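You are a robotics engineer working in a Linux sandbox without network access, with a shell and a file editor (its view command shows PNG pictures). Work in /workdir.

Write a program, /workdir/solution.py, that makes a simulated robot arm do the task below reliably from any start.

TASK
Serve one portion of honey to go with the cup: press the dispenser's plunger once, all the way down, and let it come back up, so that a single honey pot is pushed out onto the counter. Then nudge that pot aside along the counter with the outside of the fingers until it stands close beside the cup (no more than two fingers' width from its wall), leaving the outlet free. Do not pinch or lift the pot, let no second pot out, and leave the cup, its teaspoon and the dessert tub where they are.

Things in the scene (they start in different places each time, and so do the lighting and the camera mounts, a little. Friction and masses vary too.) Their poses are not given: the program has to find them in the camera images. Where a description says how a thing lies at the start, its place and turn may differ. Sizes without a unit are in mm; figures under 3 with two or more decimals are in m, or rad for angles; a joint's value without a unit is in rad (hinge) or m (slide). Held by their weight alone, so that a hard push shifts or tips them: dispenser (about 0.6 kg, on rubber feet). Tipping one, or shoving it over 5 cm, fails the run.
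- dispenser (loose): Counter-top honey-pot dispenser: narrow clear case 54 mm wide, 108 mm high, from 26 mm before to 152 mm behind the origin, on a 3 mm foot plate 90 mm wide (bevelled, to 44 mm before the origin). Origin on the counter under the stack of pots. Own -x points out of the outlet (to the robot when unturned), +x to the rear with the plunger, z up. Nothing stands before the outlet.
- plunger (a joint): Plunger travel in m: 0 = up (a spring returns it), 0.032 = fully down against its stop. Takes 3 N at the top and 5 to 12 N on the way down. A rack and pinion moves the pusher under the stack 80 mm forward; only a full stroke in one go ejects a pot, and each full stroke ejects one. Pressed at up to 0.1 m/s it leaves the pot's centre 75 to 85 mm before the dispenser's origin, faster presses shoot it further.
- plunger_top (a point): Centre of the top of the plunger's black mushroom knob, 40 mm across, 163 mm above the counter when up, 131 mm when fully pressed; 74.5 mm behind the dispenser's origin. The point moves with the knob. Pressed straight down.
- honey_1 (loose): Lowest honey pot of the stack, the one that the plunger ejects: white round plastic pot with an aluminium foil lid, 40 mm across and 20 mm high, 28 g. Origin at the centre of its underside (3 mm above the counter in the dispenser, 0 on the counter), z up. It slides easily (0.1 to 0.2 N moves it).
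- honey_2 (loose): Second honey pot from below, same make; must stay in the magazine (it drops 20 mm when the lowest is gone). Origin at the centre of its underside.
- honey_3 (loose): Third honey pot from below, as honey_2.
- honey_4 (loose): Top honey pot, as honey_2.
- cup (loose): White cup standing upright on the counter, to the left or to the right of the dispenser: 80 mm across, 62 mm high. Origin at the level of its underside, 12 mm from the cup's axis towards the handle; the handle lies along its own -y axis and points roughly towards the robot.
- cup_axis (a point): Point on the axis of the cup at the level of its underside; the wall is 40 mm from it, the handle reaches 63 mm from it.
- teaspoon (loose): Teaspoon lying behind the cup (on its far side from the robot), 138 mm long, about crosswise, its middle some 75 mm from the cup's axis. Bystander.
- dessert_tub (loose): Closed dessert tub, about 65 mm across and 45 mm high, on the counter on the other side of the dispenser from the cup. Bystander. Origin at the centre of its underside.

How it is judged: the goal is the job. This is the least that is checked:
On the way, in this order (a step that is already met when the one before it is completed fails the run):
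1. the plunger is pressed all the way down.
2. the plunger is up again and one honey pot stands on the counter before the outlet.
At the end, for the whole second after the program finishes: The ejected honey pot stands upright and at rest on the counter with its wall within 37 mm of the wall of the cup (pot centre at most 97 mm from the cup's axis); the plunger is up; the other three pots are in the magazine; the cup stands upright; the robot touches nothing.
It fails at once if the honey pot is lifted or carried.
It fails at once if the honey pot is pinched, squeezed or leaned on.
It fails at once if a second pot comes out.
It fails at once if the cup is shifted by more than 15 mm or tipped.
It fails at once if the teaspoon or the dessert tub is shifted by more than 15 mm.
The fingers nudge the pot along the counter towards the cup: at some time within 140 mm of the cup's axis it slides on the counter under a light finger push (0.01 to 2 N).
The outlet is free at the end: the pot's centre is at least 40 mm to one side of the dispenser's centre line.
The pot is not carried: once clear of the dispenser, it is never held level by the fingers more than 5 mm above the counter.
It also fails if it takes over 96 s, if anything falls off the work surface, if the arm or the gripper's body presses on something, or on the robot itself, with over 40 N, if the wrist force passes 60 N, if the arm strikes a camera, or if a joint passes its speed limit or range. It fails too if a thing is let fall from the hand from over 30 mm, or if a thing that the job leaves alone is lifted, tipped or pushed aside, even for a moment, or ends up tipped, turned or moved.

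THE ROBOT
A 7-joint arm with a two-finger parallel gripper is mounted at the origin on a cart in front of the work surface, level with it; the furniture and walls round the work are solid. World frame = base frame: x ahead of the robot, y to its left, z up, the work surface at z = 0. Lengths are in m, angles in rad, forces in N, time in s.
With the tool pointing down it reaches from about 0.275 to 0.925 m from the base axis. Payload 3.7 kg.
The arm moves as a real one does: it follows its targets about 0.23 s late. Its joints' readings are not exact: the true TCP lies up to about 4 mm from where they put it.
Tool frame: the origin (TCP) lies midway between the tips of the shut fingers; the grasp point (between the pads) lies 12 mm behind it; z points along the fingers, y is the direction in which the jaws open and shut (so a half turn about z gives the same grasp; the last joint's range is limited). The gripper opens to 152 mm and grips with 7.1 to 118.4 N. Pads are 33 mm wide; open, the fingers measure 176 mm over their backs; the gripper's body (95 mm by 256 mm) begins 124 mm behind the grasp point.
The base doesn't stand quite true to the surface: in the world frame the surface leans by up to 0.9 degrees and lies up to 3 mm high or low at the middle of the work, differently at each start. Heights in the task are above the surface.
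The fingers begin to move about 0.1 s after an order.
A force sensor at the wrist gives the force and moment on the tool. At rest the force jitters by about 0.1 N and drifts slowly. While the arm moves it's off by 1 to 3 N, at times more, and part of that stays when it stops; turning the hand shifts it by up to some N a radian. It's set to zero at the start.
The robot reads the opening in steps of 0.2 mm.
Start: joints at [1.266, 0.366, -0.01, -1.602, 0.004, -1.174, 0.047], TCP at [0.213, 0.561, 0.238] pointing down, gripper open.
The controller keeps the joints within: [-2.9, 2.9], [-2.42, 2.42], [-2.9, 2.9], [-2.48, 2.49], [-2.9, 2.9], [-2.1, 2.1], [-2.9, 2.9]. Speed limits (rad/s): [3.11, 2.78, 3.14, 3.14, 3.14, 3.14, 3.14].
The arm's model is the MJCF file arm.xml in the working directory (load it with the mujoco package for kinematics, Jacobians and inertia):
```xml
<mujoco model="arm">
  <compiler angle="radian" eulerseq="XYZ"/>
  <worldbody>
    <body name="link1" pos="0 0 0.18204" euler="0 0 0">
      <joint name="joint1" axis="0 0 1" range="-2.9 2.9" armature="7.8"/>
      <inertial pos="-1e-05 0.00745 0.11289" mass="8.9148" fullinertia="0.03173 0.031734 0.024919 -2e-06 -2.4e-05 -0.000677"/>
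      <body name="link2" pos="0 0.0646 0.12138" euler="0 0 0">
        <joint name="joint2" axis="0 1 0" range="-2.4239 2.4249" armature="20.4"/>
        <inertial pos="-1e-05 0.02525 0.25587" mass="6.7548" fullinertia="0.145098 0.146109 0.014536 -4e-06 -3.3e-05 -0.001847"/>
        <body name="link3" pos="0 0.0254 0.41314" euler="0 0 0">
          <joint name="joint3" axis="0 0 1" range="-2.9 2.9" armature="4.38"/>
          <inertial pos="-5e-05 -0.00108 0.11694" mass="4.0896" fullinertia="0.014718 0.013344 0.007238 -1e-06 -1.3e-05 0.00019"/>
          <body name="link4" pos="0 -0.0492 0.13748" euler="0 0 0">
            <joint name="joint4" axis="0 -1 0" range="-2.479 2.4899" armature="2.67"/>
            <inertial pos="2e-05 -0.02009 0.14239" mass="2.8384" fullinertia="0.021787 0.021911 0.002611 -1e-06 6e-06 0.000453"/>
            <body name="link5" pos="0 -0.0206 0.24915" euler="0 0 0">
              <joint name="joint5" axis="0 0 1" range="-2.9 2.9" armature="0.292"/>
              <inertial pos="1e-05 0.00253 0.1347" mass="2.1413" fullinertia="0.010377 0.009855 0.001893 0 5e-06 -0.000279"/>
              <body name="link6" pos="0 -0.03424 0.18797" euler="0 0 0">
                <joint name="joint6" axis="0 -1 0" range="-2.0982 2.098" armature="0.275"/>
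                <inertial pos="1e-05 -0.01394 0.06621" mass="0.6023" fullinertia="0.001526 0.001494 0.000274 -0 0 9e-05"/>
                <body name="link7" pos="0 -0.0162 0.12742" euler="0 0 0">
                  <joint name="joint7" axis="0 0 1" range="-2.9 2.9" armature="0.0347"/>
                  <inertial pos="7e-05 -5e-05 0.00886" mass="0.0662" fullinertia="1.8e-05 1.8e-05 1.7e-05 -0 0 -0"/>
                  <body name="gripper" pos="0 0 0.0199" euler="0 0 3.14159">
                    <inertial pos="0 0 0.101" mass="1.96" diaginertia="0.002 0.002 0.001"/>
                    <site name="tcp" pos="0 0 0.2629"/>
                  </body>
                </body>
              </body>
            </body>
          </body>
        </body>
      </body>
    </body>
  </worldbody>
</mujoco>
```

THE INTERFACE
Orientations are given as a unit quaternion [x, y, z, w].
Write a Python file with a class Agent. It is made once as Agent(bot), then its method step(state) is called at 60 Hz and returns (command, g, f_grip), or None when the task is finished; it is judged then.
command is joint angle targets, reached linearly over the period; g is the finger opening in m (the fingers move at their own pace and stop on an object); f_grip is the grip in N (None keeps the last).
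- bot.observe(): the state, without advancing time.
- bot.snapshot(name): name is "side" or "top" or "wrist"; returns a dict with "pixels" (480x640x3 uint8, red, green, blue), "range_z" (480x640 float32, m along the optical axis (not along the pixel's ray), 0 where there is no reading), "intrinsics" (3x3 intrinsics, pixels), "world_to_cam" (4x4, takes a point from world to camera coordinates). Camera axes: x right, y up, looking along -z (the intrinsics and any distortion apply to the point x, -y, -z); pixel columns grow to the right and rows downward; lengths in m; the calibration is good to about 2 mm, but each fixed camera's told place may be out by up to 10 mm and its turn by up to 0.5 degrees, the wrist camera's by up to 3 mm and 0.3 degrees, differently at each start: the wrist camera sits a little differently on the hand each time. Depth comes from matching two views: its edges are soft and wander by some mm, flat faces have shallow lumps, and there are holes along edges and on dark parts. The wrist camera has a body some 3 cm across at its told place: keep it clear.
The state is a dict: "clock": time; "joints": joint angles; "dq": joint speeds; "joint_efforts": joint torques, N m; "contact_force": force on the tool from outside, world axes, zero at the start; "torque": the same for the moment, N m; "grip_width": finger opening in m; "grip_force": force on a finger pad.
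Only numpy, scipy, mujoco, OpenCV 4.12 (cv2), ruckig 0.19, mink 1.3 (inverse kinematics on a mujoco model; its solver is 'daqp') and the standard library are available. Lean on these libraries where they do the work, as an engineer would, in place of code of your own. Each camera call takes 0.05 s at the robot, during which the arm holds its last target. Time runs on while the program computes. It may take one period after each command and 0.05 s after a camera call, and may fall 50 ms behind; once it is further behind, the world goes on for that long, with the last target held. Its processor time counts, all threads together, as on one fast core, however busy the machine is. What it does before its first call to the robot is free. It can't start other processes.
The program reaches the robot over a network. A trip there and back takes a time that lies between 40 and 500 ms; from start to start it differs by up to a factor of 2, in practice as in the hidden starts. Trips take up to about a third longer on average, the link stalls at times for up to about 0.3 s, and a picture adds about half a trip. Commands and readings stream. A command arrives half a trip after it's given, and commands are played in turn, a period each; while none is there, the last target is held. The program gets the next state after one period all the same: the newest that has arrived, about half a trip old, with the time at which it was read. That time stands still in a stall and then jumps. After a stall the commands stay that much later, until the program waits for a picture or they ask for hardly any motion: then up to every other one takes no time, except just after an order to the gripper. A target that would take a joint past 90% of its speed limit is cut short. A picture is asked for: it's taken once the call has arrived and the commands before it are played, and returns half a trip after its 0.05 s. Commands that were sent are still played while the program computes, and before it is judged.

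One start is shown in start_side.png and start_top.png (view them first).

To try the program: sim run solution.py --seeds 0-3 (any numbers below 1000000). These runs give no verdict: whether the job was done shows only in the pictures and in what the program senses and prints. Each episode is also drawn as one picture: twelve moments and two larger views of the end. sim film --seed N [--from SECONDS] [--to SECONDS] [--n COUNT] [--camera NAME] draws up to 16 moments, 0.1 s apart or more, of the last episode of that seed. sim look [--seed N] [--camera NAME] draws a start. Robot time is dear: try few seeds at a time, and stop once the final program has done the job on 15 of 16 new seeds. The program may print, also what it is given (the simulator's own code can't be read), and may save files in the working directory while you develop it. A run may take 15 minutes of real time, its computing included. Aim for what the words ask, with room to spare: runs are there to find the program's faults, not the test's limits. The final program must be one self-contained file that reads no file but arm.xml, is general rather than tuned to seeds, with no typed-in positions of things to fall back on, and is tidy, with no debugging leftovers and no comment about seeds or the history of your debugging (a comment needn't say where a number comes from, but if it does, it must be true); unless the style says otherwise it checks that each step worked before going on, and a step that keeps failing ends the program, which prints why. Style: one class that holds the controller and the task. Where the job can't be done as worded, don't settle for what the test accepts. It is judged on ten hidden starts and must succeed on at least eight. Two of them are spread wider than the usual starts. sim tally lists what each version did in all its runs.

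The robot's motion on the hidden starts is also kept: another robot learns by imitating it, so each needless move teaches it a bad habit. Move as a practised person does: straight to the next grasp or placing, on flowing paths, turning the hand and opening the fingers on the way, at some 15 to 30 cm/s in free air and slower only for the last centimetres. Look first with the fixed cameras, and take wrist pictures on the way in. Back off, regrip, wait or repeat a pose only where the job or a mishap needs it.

View /workdir/start_side.png

View /workdir/start_top.png

```bash
cd /workdir; ls -la; sim --help; nproc; python -V
```

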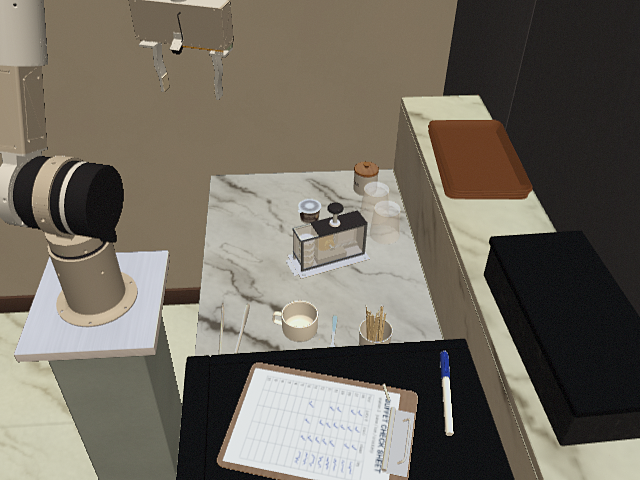

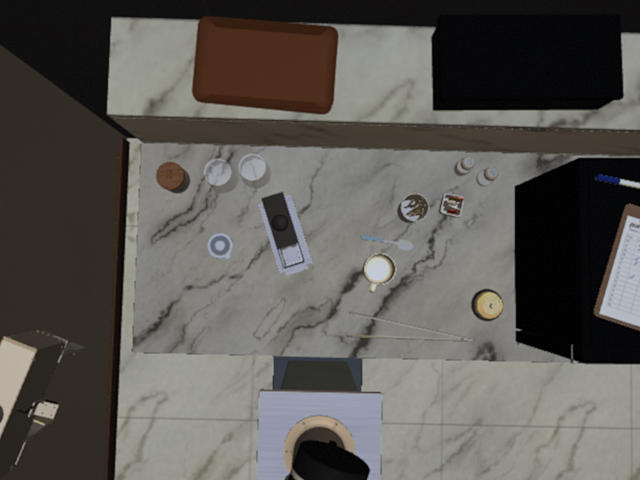

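```text
total 832
drwxr-xr-x  3 agent agent   4096 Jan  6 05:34 .
drwxr-xr-x 23 root  root    4096 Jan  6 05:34 ..
-rw-r--r--  1 agent agent   2421 Jan  1  1970 arm.xml
drwxr-xr-x  2 agent agent   4096 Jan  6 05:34 pics
-rw-r--r--  1 agent agent 460484 Jan  1  1970 start_side.png
-rw-r--r--  1 agent agent 372587 Jan  1  1970 start_top.png
usage: sim [-h] {run,look,film,tally} ...

positional arguments:
  {run,look,film,tally}

options:
  -h, --help            show this help message and exit
4
Python 3.13.15
```

```bash
cd /workdir; ls pics; for c in run look film tally; do sim $c --help; done; for s in 1 2 3 4 5 6; do sim look --seed $s --camera top; done; ls pics
```

```text
usage: sim run [-h] [--seeds SEEDS] [--film] program

positional arguments:
  program

options:
  -h, --help     show this help message and exit
  --seeds SEEDS
  --film
usage: sim look [-h] [--seed SEED] [--camera CAMERA]

options:
  -h, --help       show this help message and exit
  --seed SEED
  --camera CAMERA
usage: sim film [-h] [--seed SEED] [--from START] [--to STOP] [--n N]
                [--camera CAMERA]

options:
  -h, --help       show this help message and exit
  --seed SEED
  --from START
  --to STOP
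  --n N
  --camera CAMERA
usage: sim tally [-h] [program]

positional arguments:
  program

options:
  -h, --help  show this help message and exit
picture: /workdir/pics/look_1.png
picture: /workdir/pics/look_2.png
picture: /workdir/pics/look_3.png
picture: /workdir/pics/look_4.png
picture: /workdir/pics/look_5.png
picture: /workdir/pics/look_6.png
look_1.png
look_2.png
look_3.png
look_4.png
look_5.png
look_6.png
```

```bash
cd /workdir; python -c "
import cv2,numpy as np
im=[cv2.imread(f'pics/look_{i}.png') for i in range(1,7)]
print(im[0].shape)
cv2.imwrite('pics/m.png',np.vstack([np.hstack(im[:3]),np.hstack(im[3:])]))"
```

View /workdir/pics/m.png

```text
(480, 640, 3)
```

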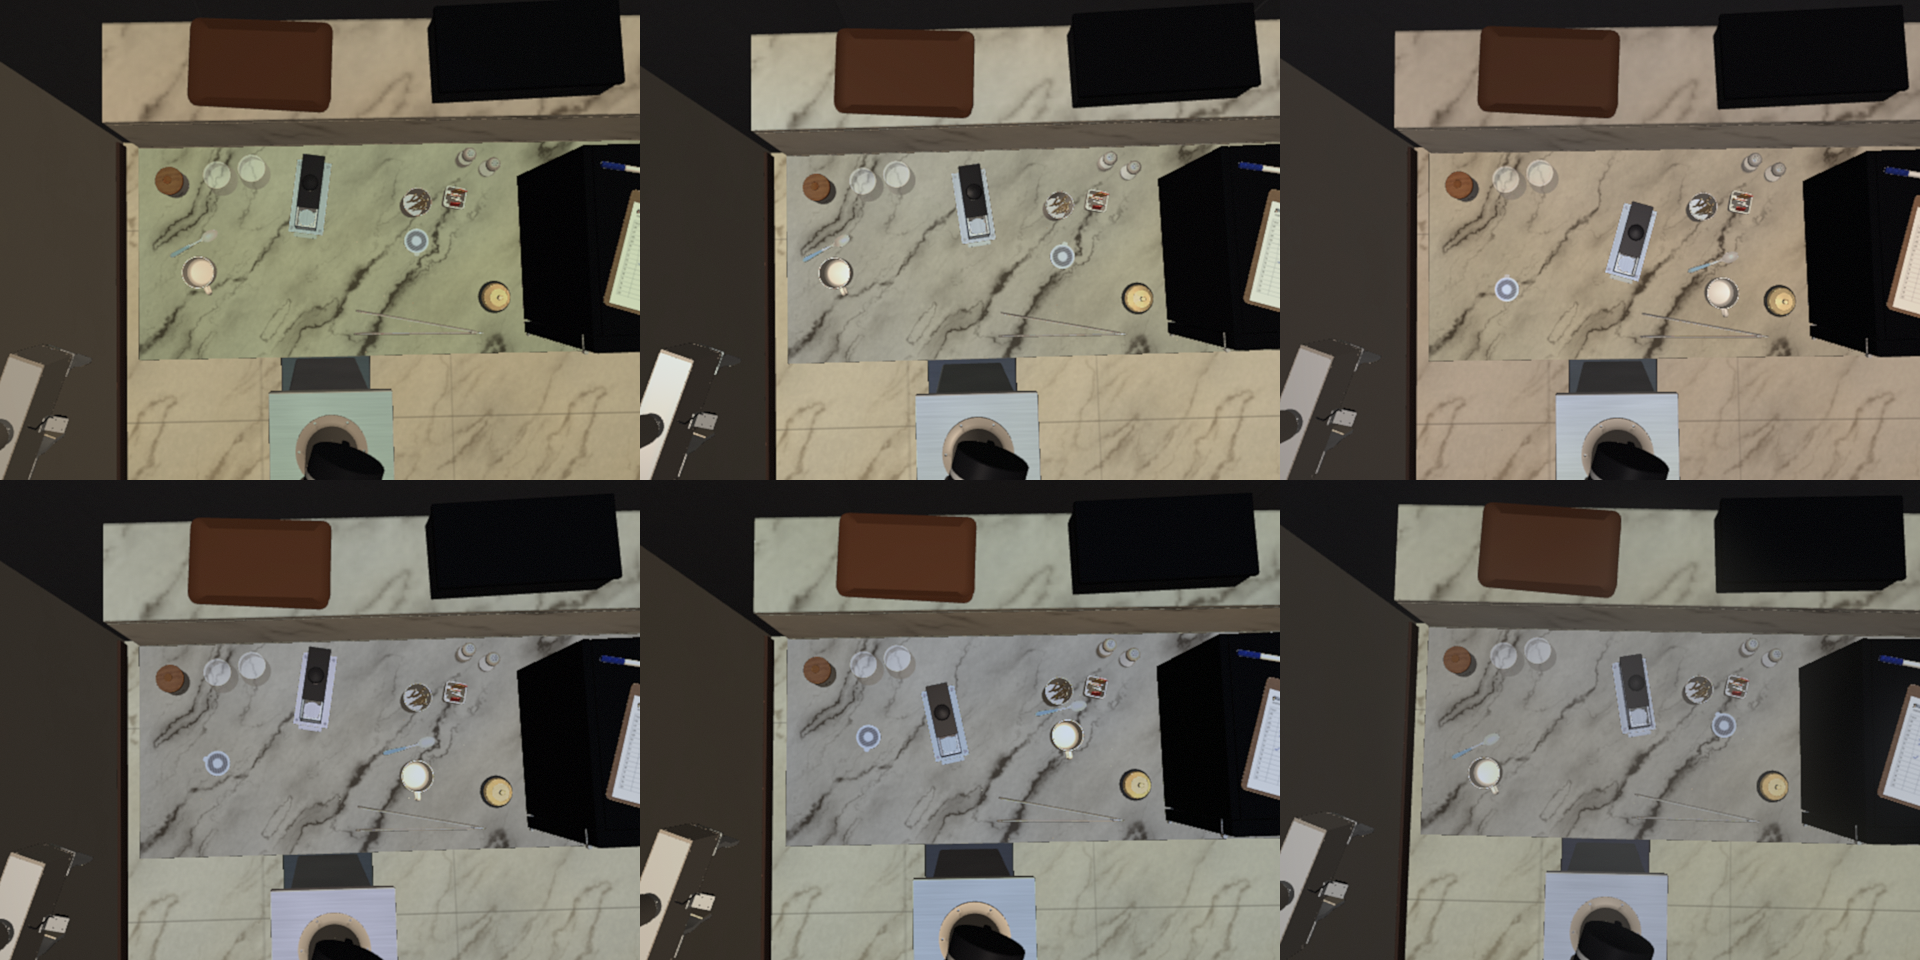

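```bash
cd /workdir; mkdir -p data; cat > probe0.py <<'E'
import numpy as np, pickle, os, time
class Agent:
    def __init__(s,bot):
        s.bot=bot
    def step(s,st):
        d={'st':st}
        for n in('top','side','wrist'):
            d[n]=s.bot.snapshot(n); print(n,s.bot.observe()['clock'])
        k=len(os.listdir('data'))
        pickle.dump(d,open(f'data/s{k}.pkl','wb'))
        print(k,st)
        for n in('top','side','wrist'): print(d[n].keys(),d[n]['intrinsics'],np.linalg.inv(d[n]['world_to_cam']).round(4))
        return None
E
time sim run probe0.py --seeds 1; sim run probe0.py --seeds 3 | tail -3;  ls data pics
```

```text
seed 1: ran (3.35 s)
  peaks (forces smoothed over 0.04 s; joint_speed as a share of its limit): {'wrist_N': 0.05, 'joint_speed': 0.0}
  printed:
    top 0.45
    side 1.1917
    wrist 1.8
    0 {'clock': 0.0, 'joints': array([ 1.26582039,  0.36685802, -0.00999411, -1.60258417,  0.00403892,
           -1.17369411,  0.04679567]), 'dq': array([-0.0020793 , -0.00014122,  0.00287447,  0.00173848,  0.00107469,
            0.00197426,  0.00131714]), 'joint_efforts': array([-6.63236003e-01, -6.60303790e+01, -2.63115474e+00,  2.13375203e+01,
           -1.17783866e+00,  4.68502304e-03,  1.93716238e-02]), 'contact_force': array([0., 0., 0.]), 'torque': array([ 0.00663666, -0.01518437,  0.00449245]), 'grip_force': 0.0, 'grip_width': 0.15248099999999998}
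    dict_keys(['pixels', 'range_z', 'intrinsics', 'world_to_cam']) [[551.15709906   0.         320.98452236]
     [  0.         551.15709906 244.05585275]
     [  0.           0.           1.        ]] [[-0.0191  0.9994 -0.0297  0.4793]
     [-0.9998 -0.019   0.0048  0.0358]
     [ 0.0042  0.0298  0.9995  1.4255]
     [ 0.      0.      0.      1.    ]]
    dict_keys(['pixels', 'range_z', 'intrinsics', 'world_to_cam']) [[627.47796869   0.         318.4231313 ]
     [  0.         627.47796869 238.23282804]
     [  0.           0.           1.        ]] [[ 0.9954  0.0794 -0.0531  0.4585]
     [-0.0928  0.6726 -0.7341 -1.0731]
     [-0.0226  0.7357  0.6769  1.0939]
     [ 0.      0.      0.      1.    ]]
    dict_keys(['pixels', 'range_z', 'intrinsics', 'world_to_cam']) [[330.93253981   0.         325.29146977]
     [  0.         330.93253981 237.28417119]
     [  0.           0.           1.        ]] [[ 9.351e-01  3.445e-01  8.360e-02  2.646e-01]
     [-3.545e-01  9.085e-01  2.213e-01  6.317e-01]
     [ 3.000e-04 -2.366e-01  9.716e-01  4.795e-01]
     [ 0.000e+00  0.000e+00  0.000e+00  1.000e+00]]
1 run
     [ 3.000e-04 -2.366e-01  9.716e-01  4.795e-01]
     [ 0.000e+00  0.000e+00  0.000e+00  1.000e+00]]
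1 run
data:
s0.pkl
s1.pkl

pics:
look_1.png
look_2.png
look_3.png
look_4.png
look_5.png
look_6.png
m.png

real	0m5.499s
user	0m0.022s
sys	0m0.004s
```

```bash
cd /workdir; cat > viz.py <<'E'
import numpy as np,cv2,pickle,sys
def cloud(s):
    K=s['intrinsics'];z=s['range_z'];v,u=np.mgrid[:480,:640]
    p=np.stack([(u-K[0,2])/K[0,0]*z,-(v-K[1,2])/K[1,1]*z,-z],-1)
    T=np.linalg.inv(s['world_to_cam']);return p@T[:3,:3].T+T[:3,3],z>0
def hm(s,lo=-.02,hi=.18):
    P,ok=cloud(s);h=cv2.applyColorMap((np.clip((P[...,2]-lo)/(hi-lo),0,1)*255).astype('u1'),cv2.COLORMAP_TURBO);h[~ok]=0;return h
def pair(s,box=None,k=1,**kw):
    a=np.hstack([x if box is None else x[box[1]:box[3],box[0]:box[2]] for x in(s['pixels'][...,::-1],hm(s,**kw))])
    return cv2.resize(a,None,fx=k,fy=k,interpolation=cv2.INTER_NEAREST)
E
python -c "
from viz import *
r=[]
for k in (0,1):
    d=pickle.load(open(f'data/s{k}.pkl','rb'))
    r.append(pair(d['top'],(130,130,530,370),2))
r.append(pair(d['side'],(130,130,530,370),2))
cv2.imwrite('pics/m.png',np.vstack(r))
cv2.imwrite('pics/w.png',pair(d['wrist'],hi=.4))
import mujoco
m=mujoco.MjModel.from_xml_path('arm.xml');D=mujoco.MjData(m);D.qpos[:]=d['st']['joints'];mujoco.mj_forward(m,D)
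T=np.eye(4);T[:3,:3]=D.site_xmat[0].reshape(3,3);T[:3,3]=D.site_xpos[0];print(T.round(3));print((np.linalg.inv(T)@np.linalg.inv(d['wrist']['world_to_cam'])).round(4))
"
```

View /workdir/pics/m.png

View /workdir/pics/w.png

```text
[[ 0.355  0.935 -0.001  0.213]
 [ 0.935 -0.355 -0.001  0.561]
 [-0.002 -0.    -1.     0.238]
 [ 0.     0.     0.     1.   ]]
[[ 3.000e-04  9.720e-01  2.351e-01  8.460e-02]
 [ 1.000e+00 -2.000e-04 -4.000e-04  2.330e-02]
 [-4.000e-04  2.351e-01 -9.720e-01 -2.418e-01]
 [ 0.000e+00  0.000e+00  0.000e+00  1.000e+00]]
```

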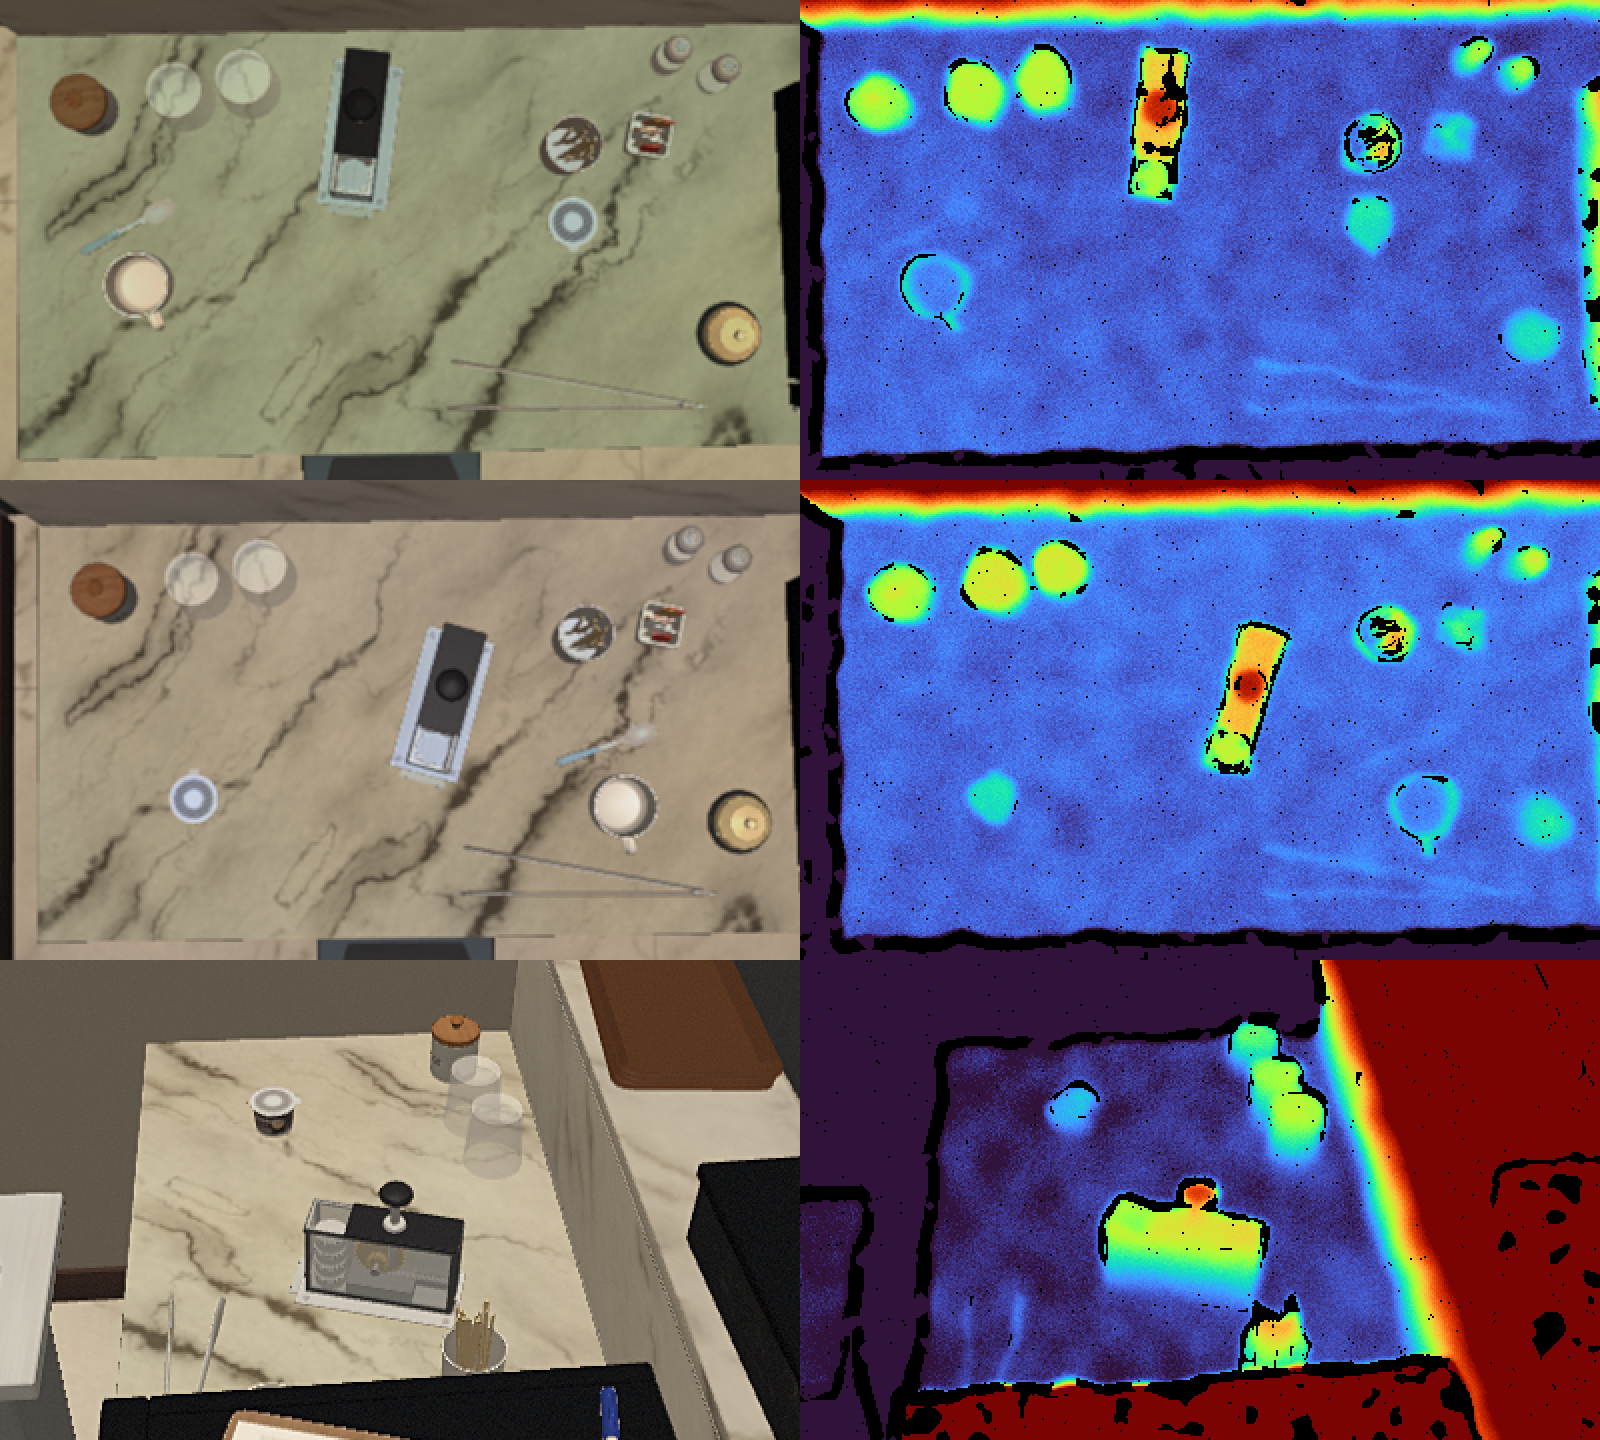

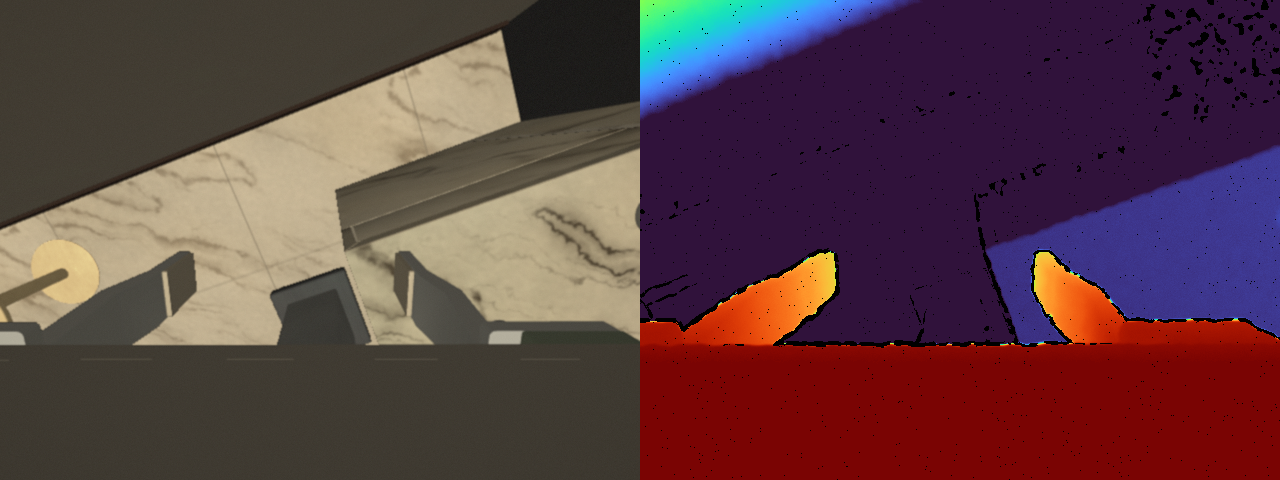

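```bash
cd /workdir; cat > probe1.py <<'E'
import numpy as np, pickle, mujoco, mink
from scipy.spatial.transform import Rotation as Ro
class Agent:
    def __init__(s,bot):
        s.bot=bot; s.m=mujoco.MjModel.from_xml_path('arm.xml'); s.c=mink.Configuration(s.m)
        s.t=mink.FrameTask('tcp','site',1.,1.); s.p=mink.PostureTask(s.m,[0,0,1e-2,0,0,0,0])
        s.gen=s.run(); s.log=[]; s.g=0
    def step(s,st):
        s.st=st; r=next(s.gen,None)
        if r is not None: s.log.append((st,r[0]))
        return r
    def go(s,p,yaw,T):
        p=np.array(p);p0,y0=s.pos,s.yaw
        for u in np.linspace(0,1,int(T*60)):
            u=u**3*(10-15*u+6*u*u)
            R=Ro.from_euler('z',y0+(yaw-y0)*u).as_matrix()@np.diag([1,-1,-1])
            s.t.set_target(mink.SE3.from_rotation_and_translation(mink.SO3.from_matrix(R),p0+(p-p0)*u))
            for _ in range(2): s.c.integrate_inplace(mink.solve_ik(s.c,[s.t,s.p],1.,'daqp',1e-6,limits=[]),1.)
            yield s.c.q.copy(),s.g,40
        s.pos,s.yaw=p,yaw
        for _ in range(40): yield s.c.q.copy(),s.g,40
    def run(s):
        s.c.update(s.st['joints']); s.p.set_target(s.c.q)
        T=s.c.get_transform_frame_to_world('tcp','site');s.pos=T.translation();R=T.rotation().as_matrix();s.yaw=np.arctan2(R[1,0],R[0,0])
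        d={}
        def snap(k):
            d[k]={n:s.bot.snapshot(n) for n in('wrist','side')}; d[k]['st']=s.bot.observe()
        yield from s.go([.54,-.03,.215],-.25,3); snap('a')
        yield from s.go([.40,.05,.13],0,1.5); snap('b')
        yield from s.go([.40,-.1,.40],0,1.5)
        yield from s.go([.42,-.5,.55],0,2); snap('c')
        yield from s.go([.42,-.5,.55],-np.pi/2,2); snap('d')
        d['log']=s.log
        pickle.dump(d,open('data/p1.pkl','wb'))
E
python -c "
from viz import *
d=pickle.load(open('data/s1.pkl','rb'))
P,ok=cloud(d['top'])
for n,(u,v) in dict(knob=(355,232),shelf=(400,80),shelfedge=(400,122),tray=(270,70),wallfoot=(400,152),box=(590,250),box2=(560,60),cup=(441,293),tong=(365,314),front=(300,355)).items(): print(n,P[v,u].round(3))
"; sim run probe1.py --seeds 3; ls pics
```

```text
knob [ 0.555 -0.055  0.17 ]
shelf [ 0.886 -0.156  0.248]
shelfedge [ 0.79  -0.153  0.252]
tray [0.904 0.131 0.271]
wallfoot [ 0.778 -0.186  0.012]
box [ 0.496 -0.497  0.379]
box2 [ 0.884 -0.467  0.353]
cup [ 0.407 -0.284  0.016]
tong [ 0.355 -0.086  0.016]
front [ 0.25   0.084 -0.005]
seed 3: ran (19.75 s)
  peaks (forces smoothed over 0.04 s; joint_speed as a share of its limit): {'wrist_N': 2.24, 'joint_speed': 0.46}
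seed 3 drawn, picture: /workdir/pics/film_3_3.png
1 run
film_3_3.png
look_1.png
look_2.png
look_3.png
look_4.png
look_5.png
look_6.png
m.png
w.png
```

```bash
cd /workdir; python -c "
from viz import *
d=pickle.load(open('data/p1.pkl','rb'))
cv2.imwrite('pics/m.png',np.vstack([pair(d['a']['wrist']),pair(d['b']['wrist']),np.hstack([d[k]['side']['pixels'][...,::-1] for k in 'cd'])]))
"
```

View /workdir/pics/m.png

View /workdir/pics/film_3_3.png

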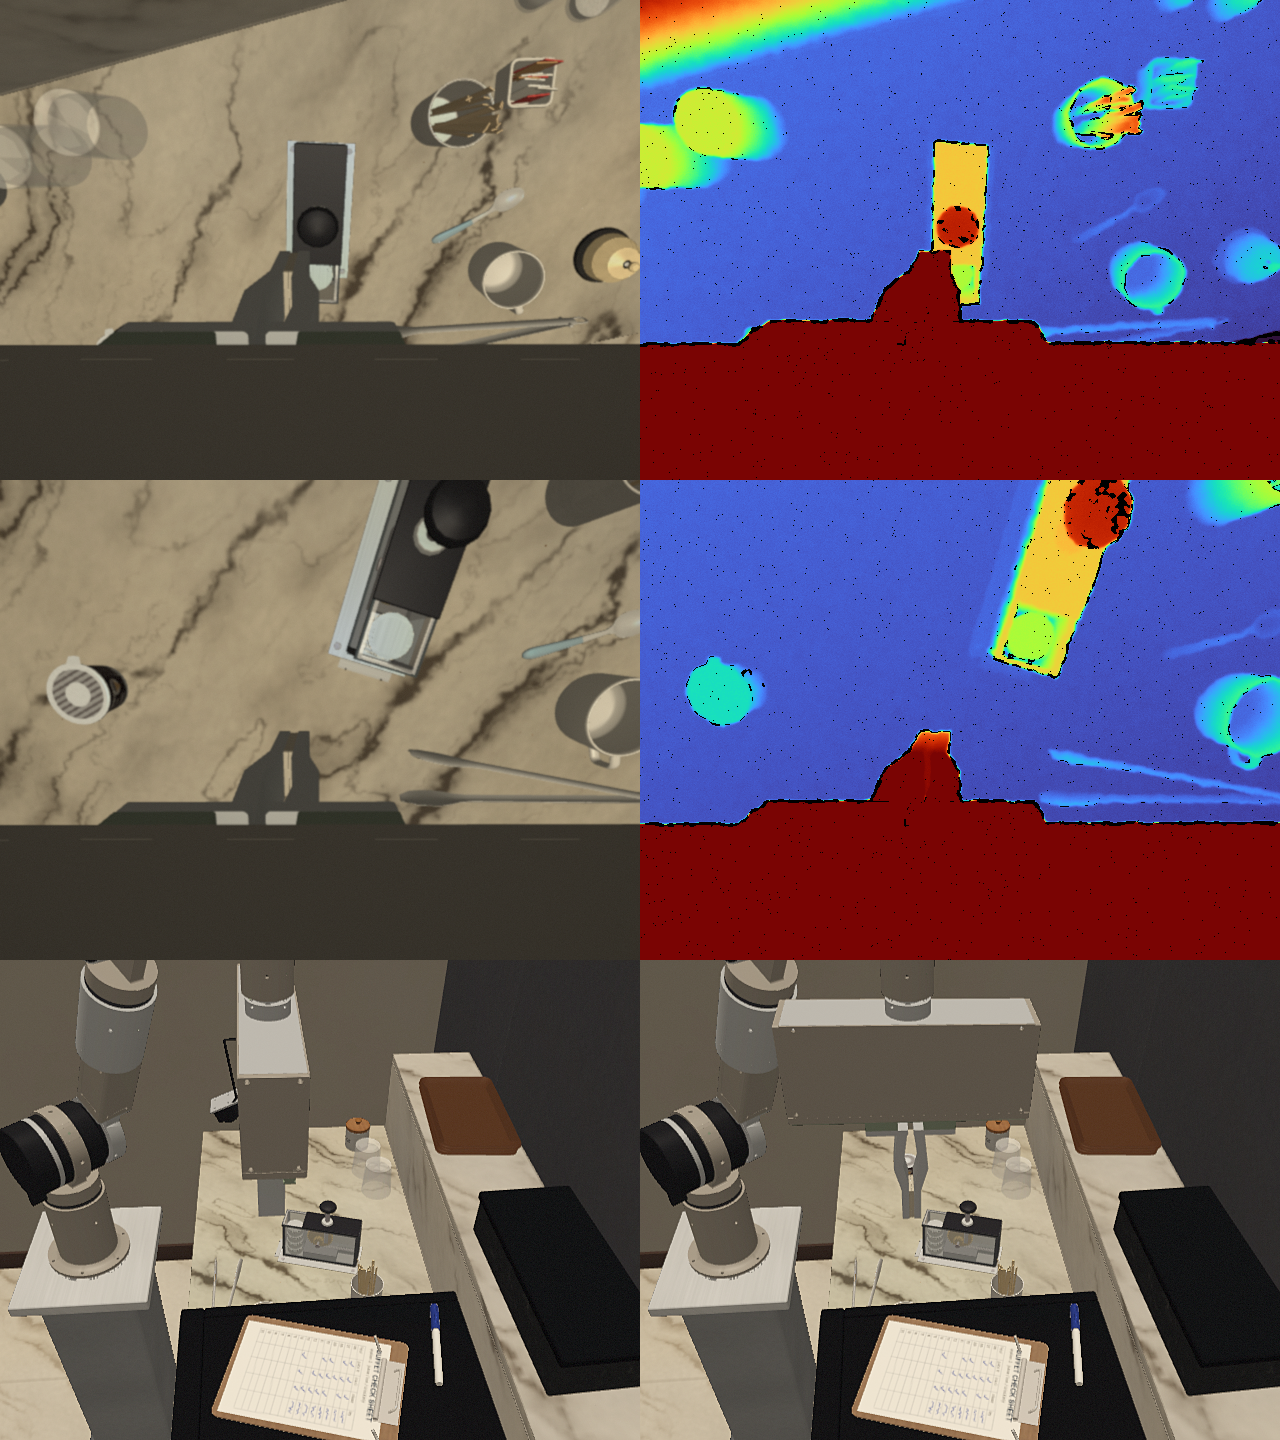

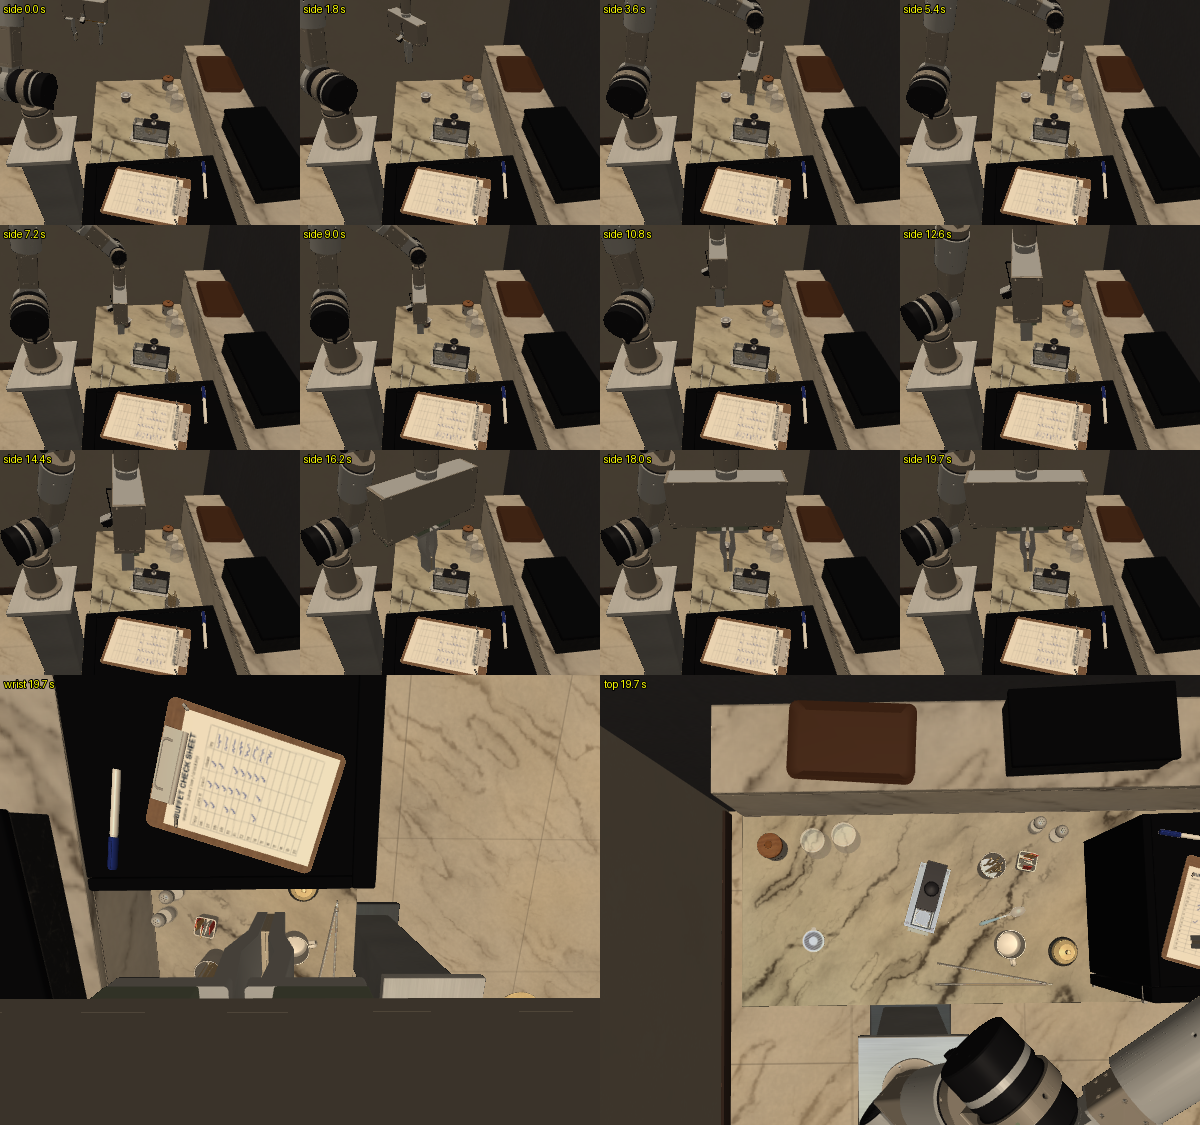

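```bash
cd /workdir; cat > an1.py <<'E'
from viz import *
import mujoco
d=pickle.load(open('data/p1.pkl','rb'))
m=mujoco.MjModel.from_xml_path('arm.xml');D=mujoco.MjData(m)
def fk(q):
    D.qpos[:]=q;mujoco.mj_kinematics(m,D);return D.site_xpos[0].copy(),D.site_xmat[0].reshape(3,3).copy()
ims=[]
for k,n in(('b','wrist'),('c','side'),('d','side')):
    p,R=fk(d[k]['st']['joints']);P,ok=cloud(d[k][n]);Q=(P[ok]-p)@R
    print(k,p,(np.linalg.inv(d[k]['wrist']['world_to_cam'])[:3,3]-p)@R)
    Q=Q[(abs(Q[:,0])<.15)&(abs(Q[:,1])<.15)&(Q[:,2]<.03)&(Q[:,2]>-.3)]
    row=[]
    for a in(0,1):
        im=np.zeros((660,600,3),'u1')
        im[::20]=40;im[:,::20]=40;im[600]=90;im[:,300]=90
        im[((Q[:,2]+.3)*2000).astype(int),((Q[:,a]+.15)*2000).astype(int)]=255
        row.append(im)
    ims.append(np.vstack(row))
    if n=='wrist':
        for z in np.arange(0.004,-.1,-.004):
            s=Q[(abs(Q[:,2]-z)<.002)&(abs(Q[:,0])<.03)]
            if len(s)>5: print(round(z,3),len(s),np.percentile(s[:,1],[1,99]).round(4),np.median(s[:,0]).round(4))
cv2.imwrite('pics/m.png',np.hstack(ims))
a=cv2.resize(d['d']['side']['pixels'][150:270,220:320,::-1],None,fx=6,fy=6,interpolation=cv2.INTER_CUBIC)
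b=cv2.resize(d['b']['wrist']['pixels'][230:350,230:330,::-1],None,fx=6,fy=6,interpolation=cv2.INTER_CUBIC)
cv2.imwrite('pics/w.png',np.hstack([a,b]))
for i,(st,q) in enumerate(d['log'][:360]):
    if i%12==0: print(i,round(st['clock'],3),fk(q)[0].round(4),fk(st['joints'])[0].round(4),st['contact_force'].round(1),round(st['grip_width'],4))
E
python an1.py
```

View /workdir/pics/m.png

View /workdir/pics/w.png

```text
b [0.39997129 0.05004327 0.12999211] [ 0.08473047  0.02341075 -0.24185655]
0.0 10 [-0.0164  0.0103] 0.0119
-0.004 27 [-0.0143  0.0106] 0.0143
-0.008 21 [-0.0297  0.0108] 0.0156
-0.012 46 [-0.0109  0.0109] 0.0159
-0.016 44 [-0.0188  0.0105] 0.016
-0.02 57 [-0.0129  0.0122] 0.0159
-0.024 59 [-0.012   0.0237] 0.0161
-0.028 59 [-0.0139  0.0145] 0.0162
-0.032 67 [-0.0619  0.0186] 0.0161
-0.036 74 [-0.0307  0.0156] 0.0162
-0.04 68 [-0.0222  0.0106] 0.0161
-0.044 145 [-0.026   0.0188] 0.0151
-0.048 275 [-0.0152  0.0099] 0.0067
-0.052 147 [-0.0184  0.0395] 0.012
-0.056 166 [-0.0279  0.0164] 0.0143
-0.06 202 [-0.0173  0.0162] 0.0119
-0.064 223 [-0.0164  0.0191] 0.0128
-0.068 255 [-0.0178  0.0193] 0.013
-0.072 223 [-0.0193  0.0192] 0.0145
-0.076 220 [-0.0204  0.0196] 0.0139
-0.08 227 [-0.0186  0.0196] 0.0151
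-0.084 190 [-0.0191  0.0203] 0.0163
-0.088 195 [-0.0333  0.0209] 0.0164
-0.092 217 [-0.0642  0.0197] 0.0164
-0.096 220 [-0.0556  0.0186] 0.0164
c [ 0.41999416 -0.49999815  0.54999175] [ 0.08428783  0.02316486 -0.24221423]
d [ 0.42000154 -0.50000913  0.54999083] [ 0.08463078  0.02327032 -0.24185398]
0 0.0 [0.2127 0.5605 0.2378] [0.2127 0.5605 0.2378] [0. 0. 0.] 0.1525
12 0.025 [0.2136 0.5589 0.2377] [0.2127 0.5605 0.2378] [ 0. -0. -0.] 0.1525
24 0.2 [0.2191 0.549  0.2373] [0.2127 0.5605 0.2378] [-0.  -0.1  0.1] 0.1525
36 0.417 [0.2319 0.5258 0.2364] [0.2127 0.5605 0.2378] [-0.1  0.1 -0.1] 0.1334
48 0.617 [0.2531 0.4875 0.2349] [0.2126 0.5601 0.2374] [-0.1  0.1  0.6] 0.0889
60 0.792 [0.2823 0.4349 0.2329] [0.2151 0.5533 0.2357] [-1.2  0.9 -1.5] 0.0493
72 1.008 [0.3179 0.3708 0.2304] [0.2262 0.5353 0.2366] [-0.4  1.  -0.6] 0.0041
84 1.167 [0.3575 0.2992 0.2277] [0.2393 0.5125 0.2358] [-0.4  1.6 -0.8] 0.0005
96 1.417 [0.3986 0.2252 0.2248] [0.2707 0.4573 0.2341] [ 0.4  0.3 -0.1] 0.0005
108 1.617 [0.438  0.154  0.2221] [0.3037 0.3988 0.2322] [-0.7  0.3  1.1] 0.0005
120 1.817 [0.4731 0.0907 0.2197] [0.3417 0.3312 0.2298] [ 0.2 -0.2 -0.5] 0.0005
132 1.992 [0.5016 0.0392 0.2177] [0.377  0.2682 0.2274] [-0.   0.7 -0.2] 0.0005
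144 2.217 [0.5221 0.0022 0.2162] [0.4213 0.1869 0.2256] [ 1.1 -0.3  0.5] 0.0005
156 2.392 [ 0.5343 -0.0198  0.2154] [0.4484 0.1265 0.223 ] [-2.  -1.   2.1] 0.0005
168 2.608 [ 0.5393 -0.0288  0.215 ] [0.4836 0.0647 0.2206] [ 0.4 -1.1 -1.8] 0.0005
180 2.808 [ 0.54  -0.03   0.215] [0.5095 0.0206 0.2189] [ 0.6 -1.3 -0.7] 0.0005
192 3.0 [ 0.54  -0.03   0.215] [ 0.5249 -0.008   0.2179] [-0.6 -1.5 -0.9] 0.0005
204 3.175 [ 0.54  -0.03   0.215] [ 0.5346 -0.0221  0.2161] [ 0.2 -0.2 -0.9] 0.0005
216 3.408 [ 0.54  -0.03   0.215] [ 0.539  -0.0283  0.215 ] [-0.2 -0.9 -0.6] 0.0005
228 4.925 [ 0.5391 -0.0295  0.2145] [ 0.54   -0.0302  0.215 ] [-0.7 -0.4 -0.4] 0.0005
240 5.125 [ 0.529  -0.0237  0.2083] [ 0.54   -0.0302  0.215 ] [-0.6 -0.4 -0.4] 0.0005
252 5.333 [ 0.505  -0.01    0.1937] [ 0.54   -0.0302  0.215 ] [-0.6 -0.4 -0.4] 0.0005
264 5.542 [0.4715 0.0092 0.1734] [ 0.54   -0.0302  0.215 ] [-0.6 -0.6 -0.4] 0.0005
276 5.717 [0.4376 0.0285 0.1528] [ 0.5344 -0.0296  0.209 ] [ 0.8 -0.2  0.8] 0.0005
288 5.908 [0.4125 0.0429 0.1376] [ 0.5148 -0.0186  0.1974] [-1.4 -0.5 -0.2] 0.0005
300 6.117 [0.4012 0.0493 0.1308] [ 4.847e-01 -2.000e-04  1.798e-01] [ 0.9 -1.7  0. ] 0.0005
312 6.3 [0.4  0.05 0.13] [0.454  0.0177 0.1615] [-0.8  0.  -0.3] 0.0005
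324 6.492 [0.4  0.05 0.13] [0.4259 0.0338 0.1448] [-0.7 -0.5 -0.8] 0.0005
336 6.708 [0.4  0.05 0.13] [0.4068 0.0452 0.1336] [-0.8  0.4 -1.1] 0.0005
348 6.933 [0.4  0.05 0.13] [0.4012 0.0493 0.1305] [-0.1 -0.4 -0.6] 0.0005
```

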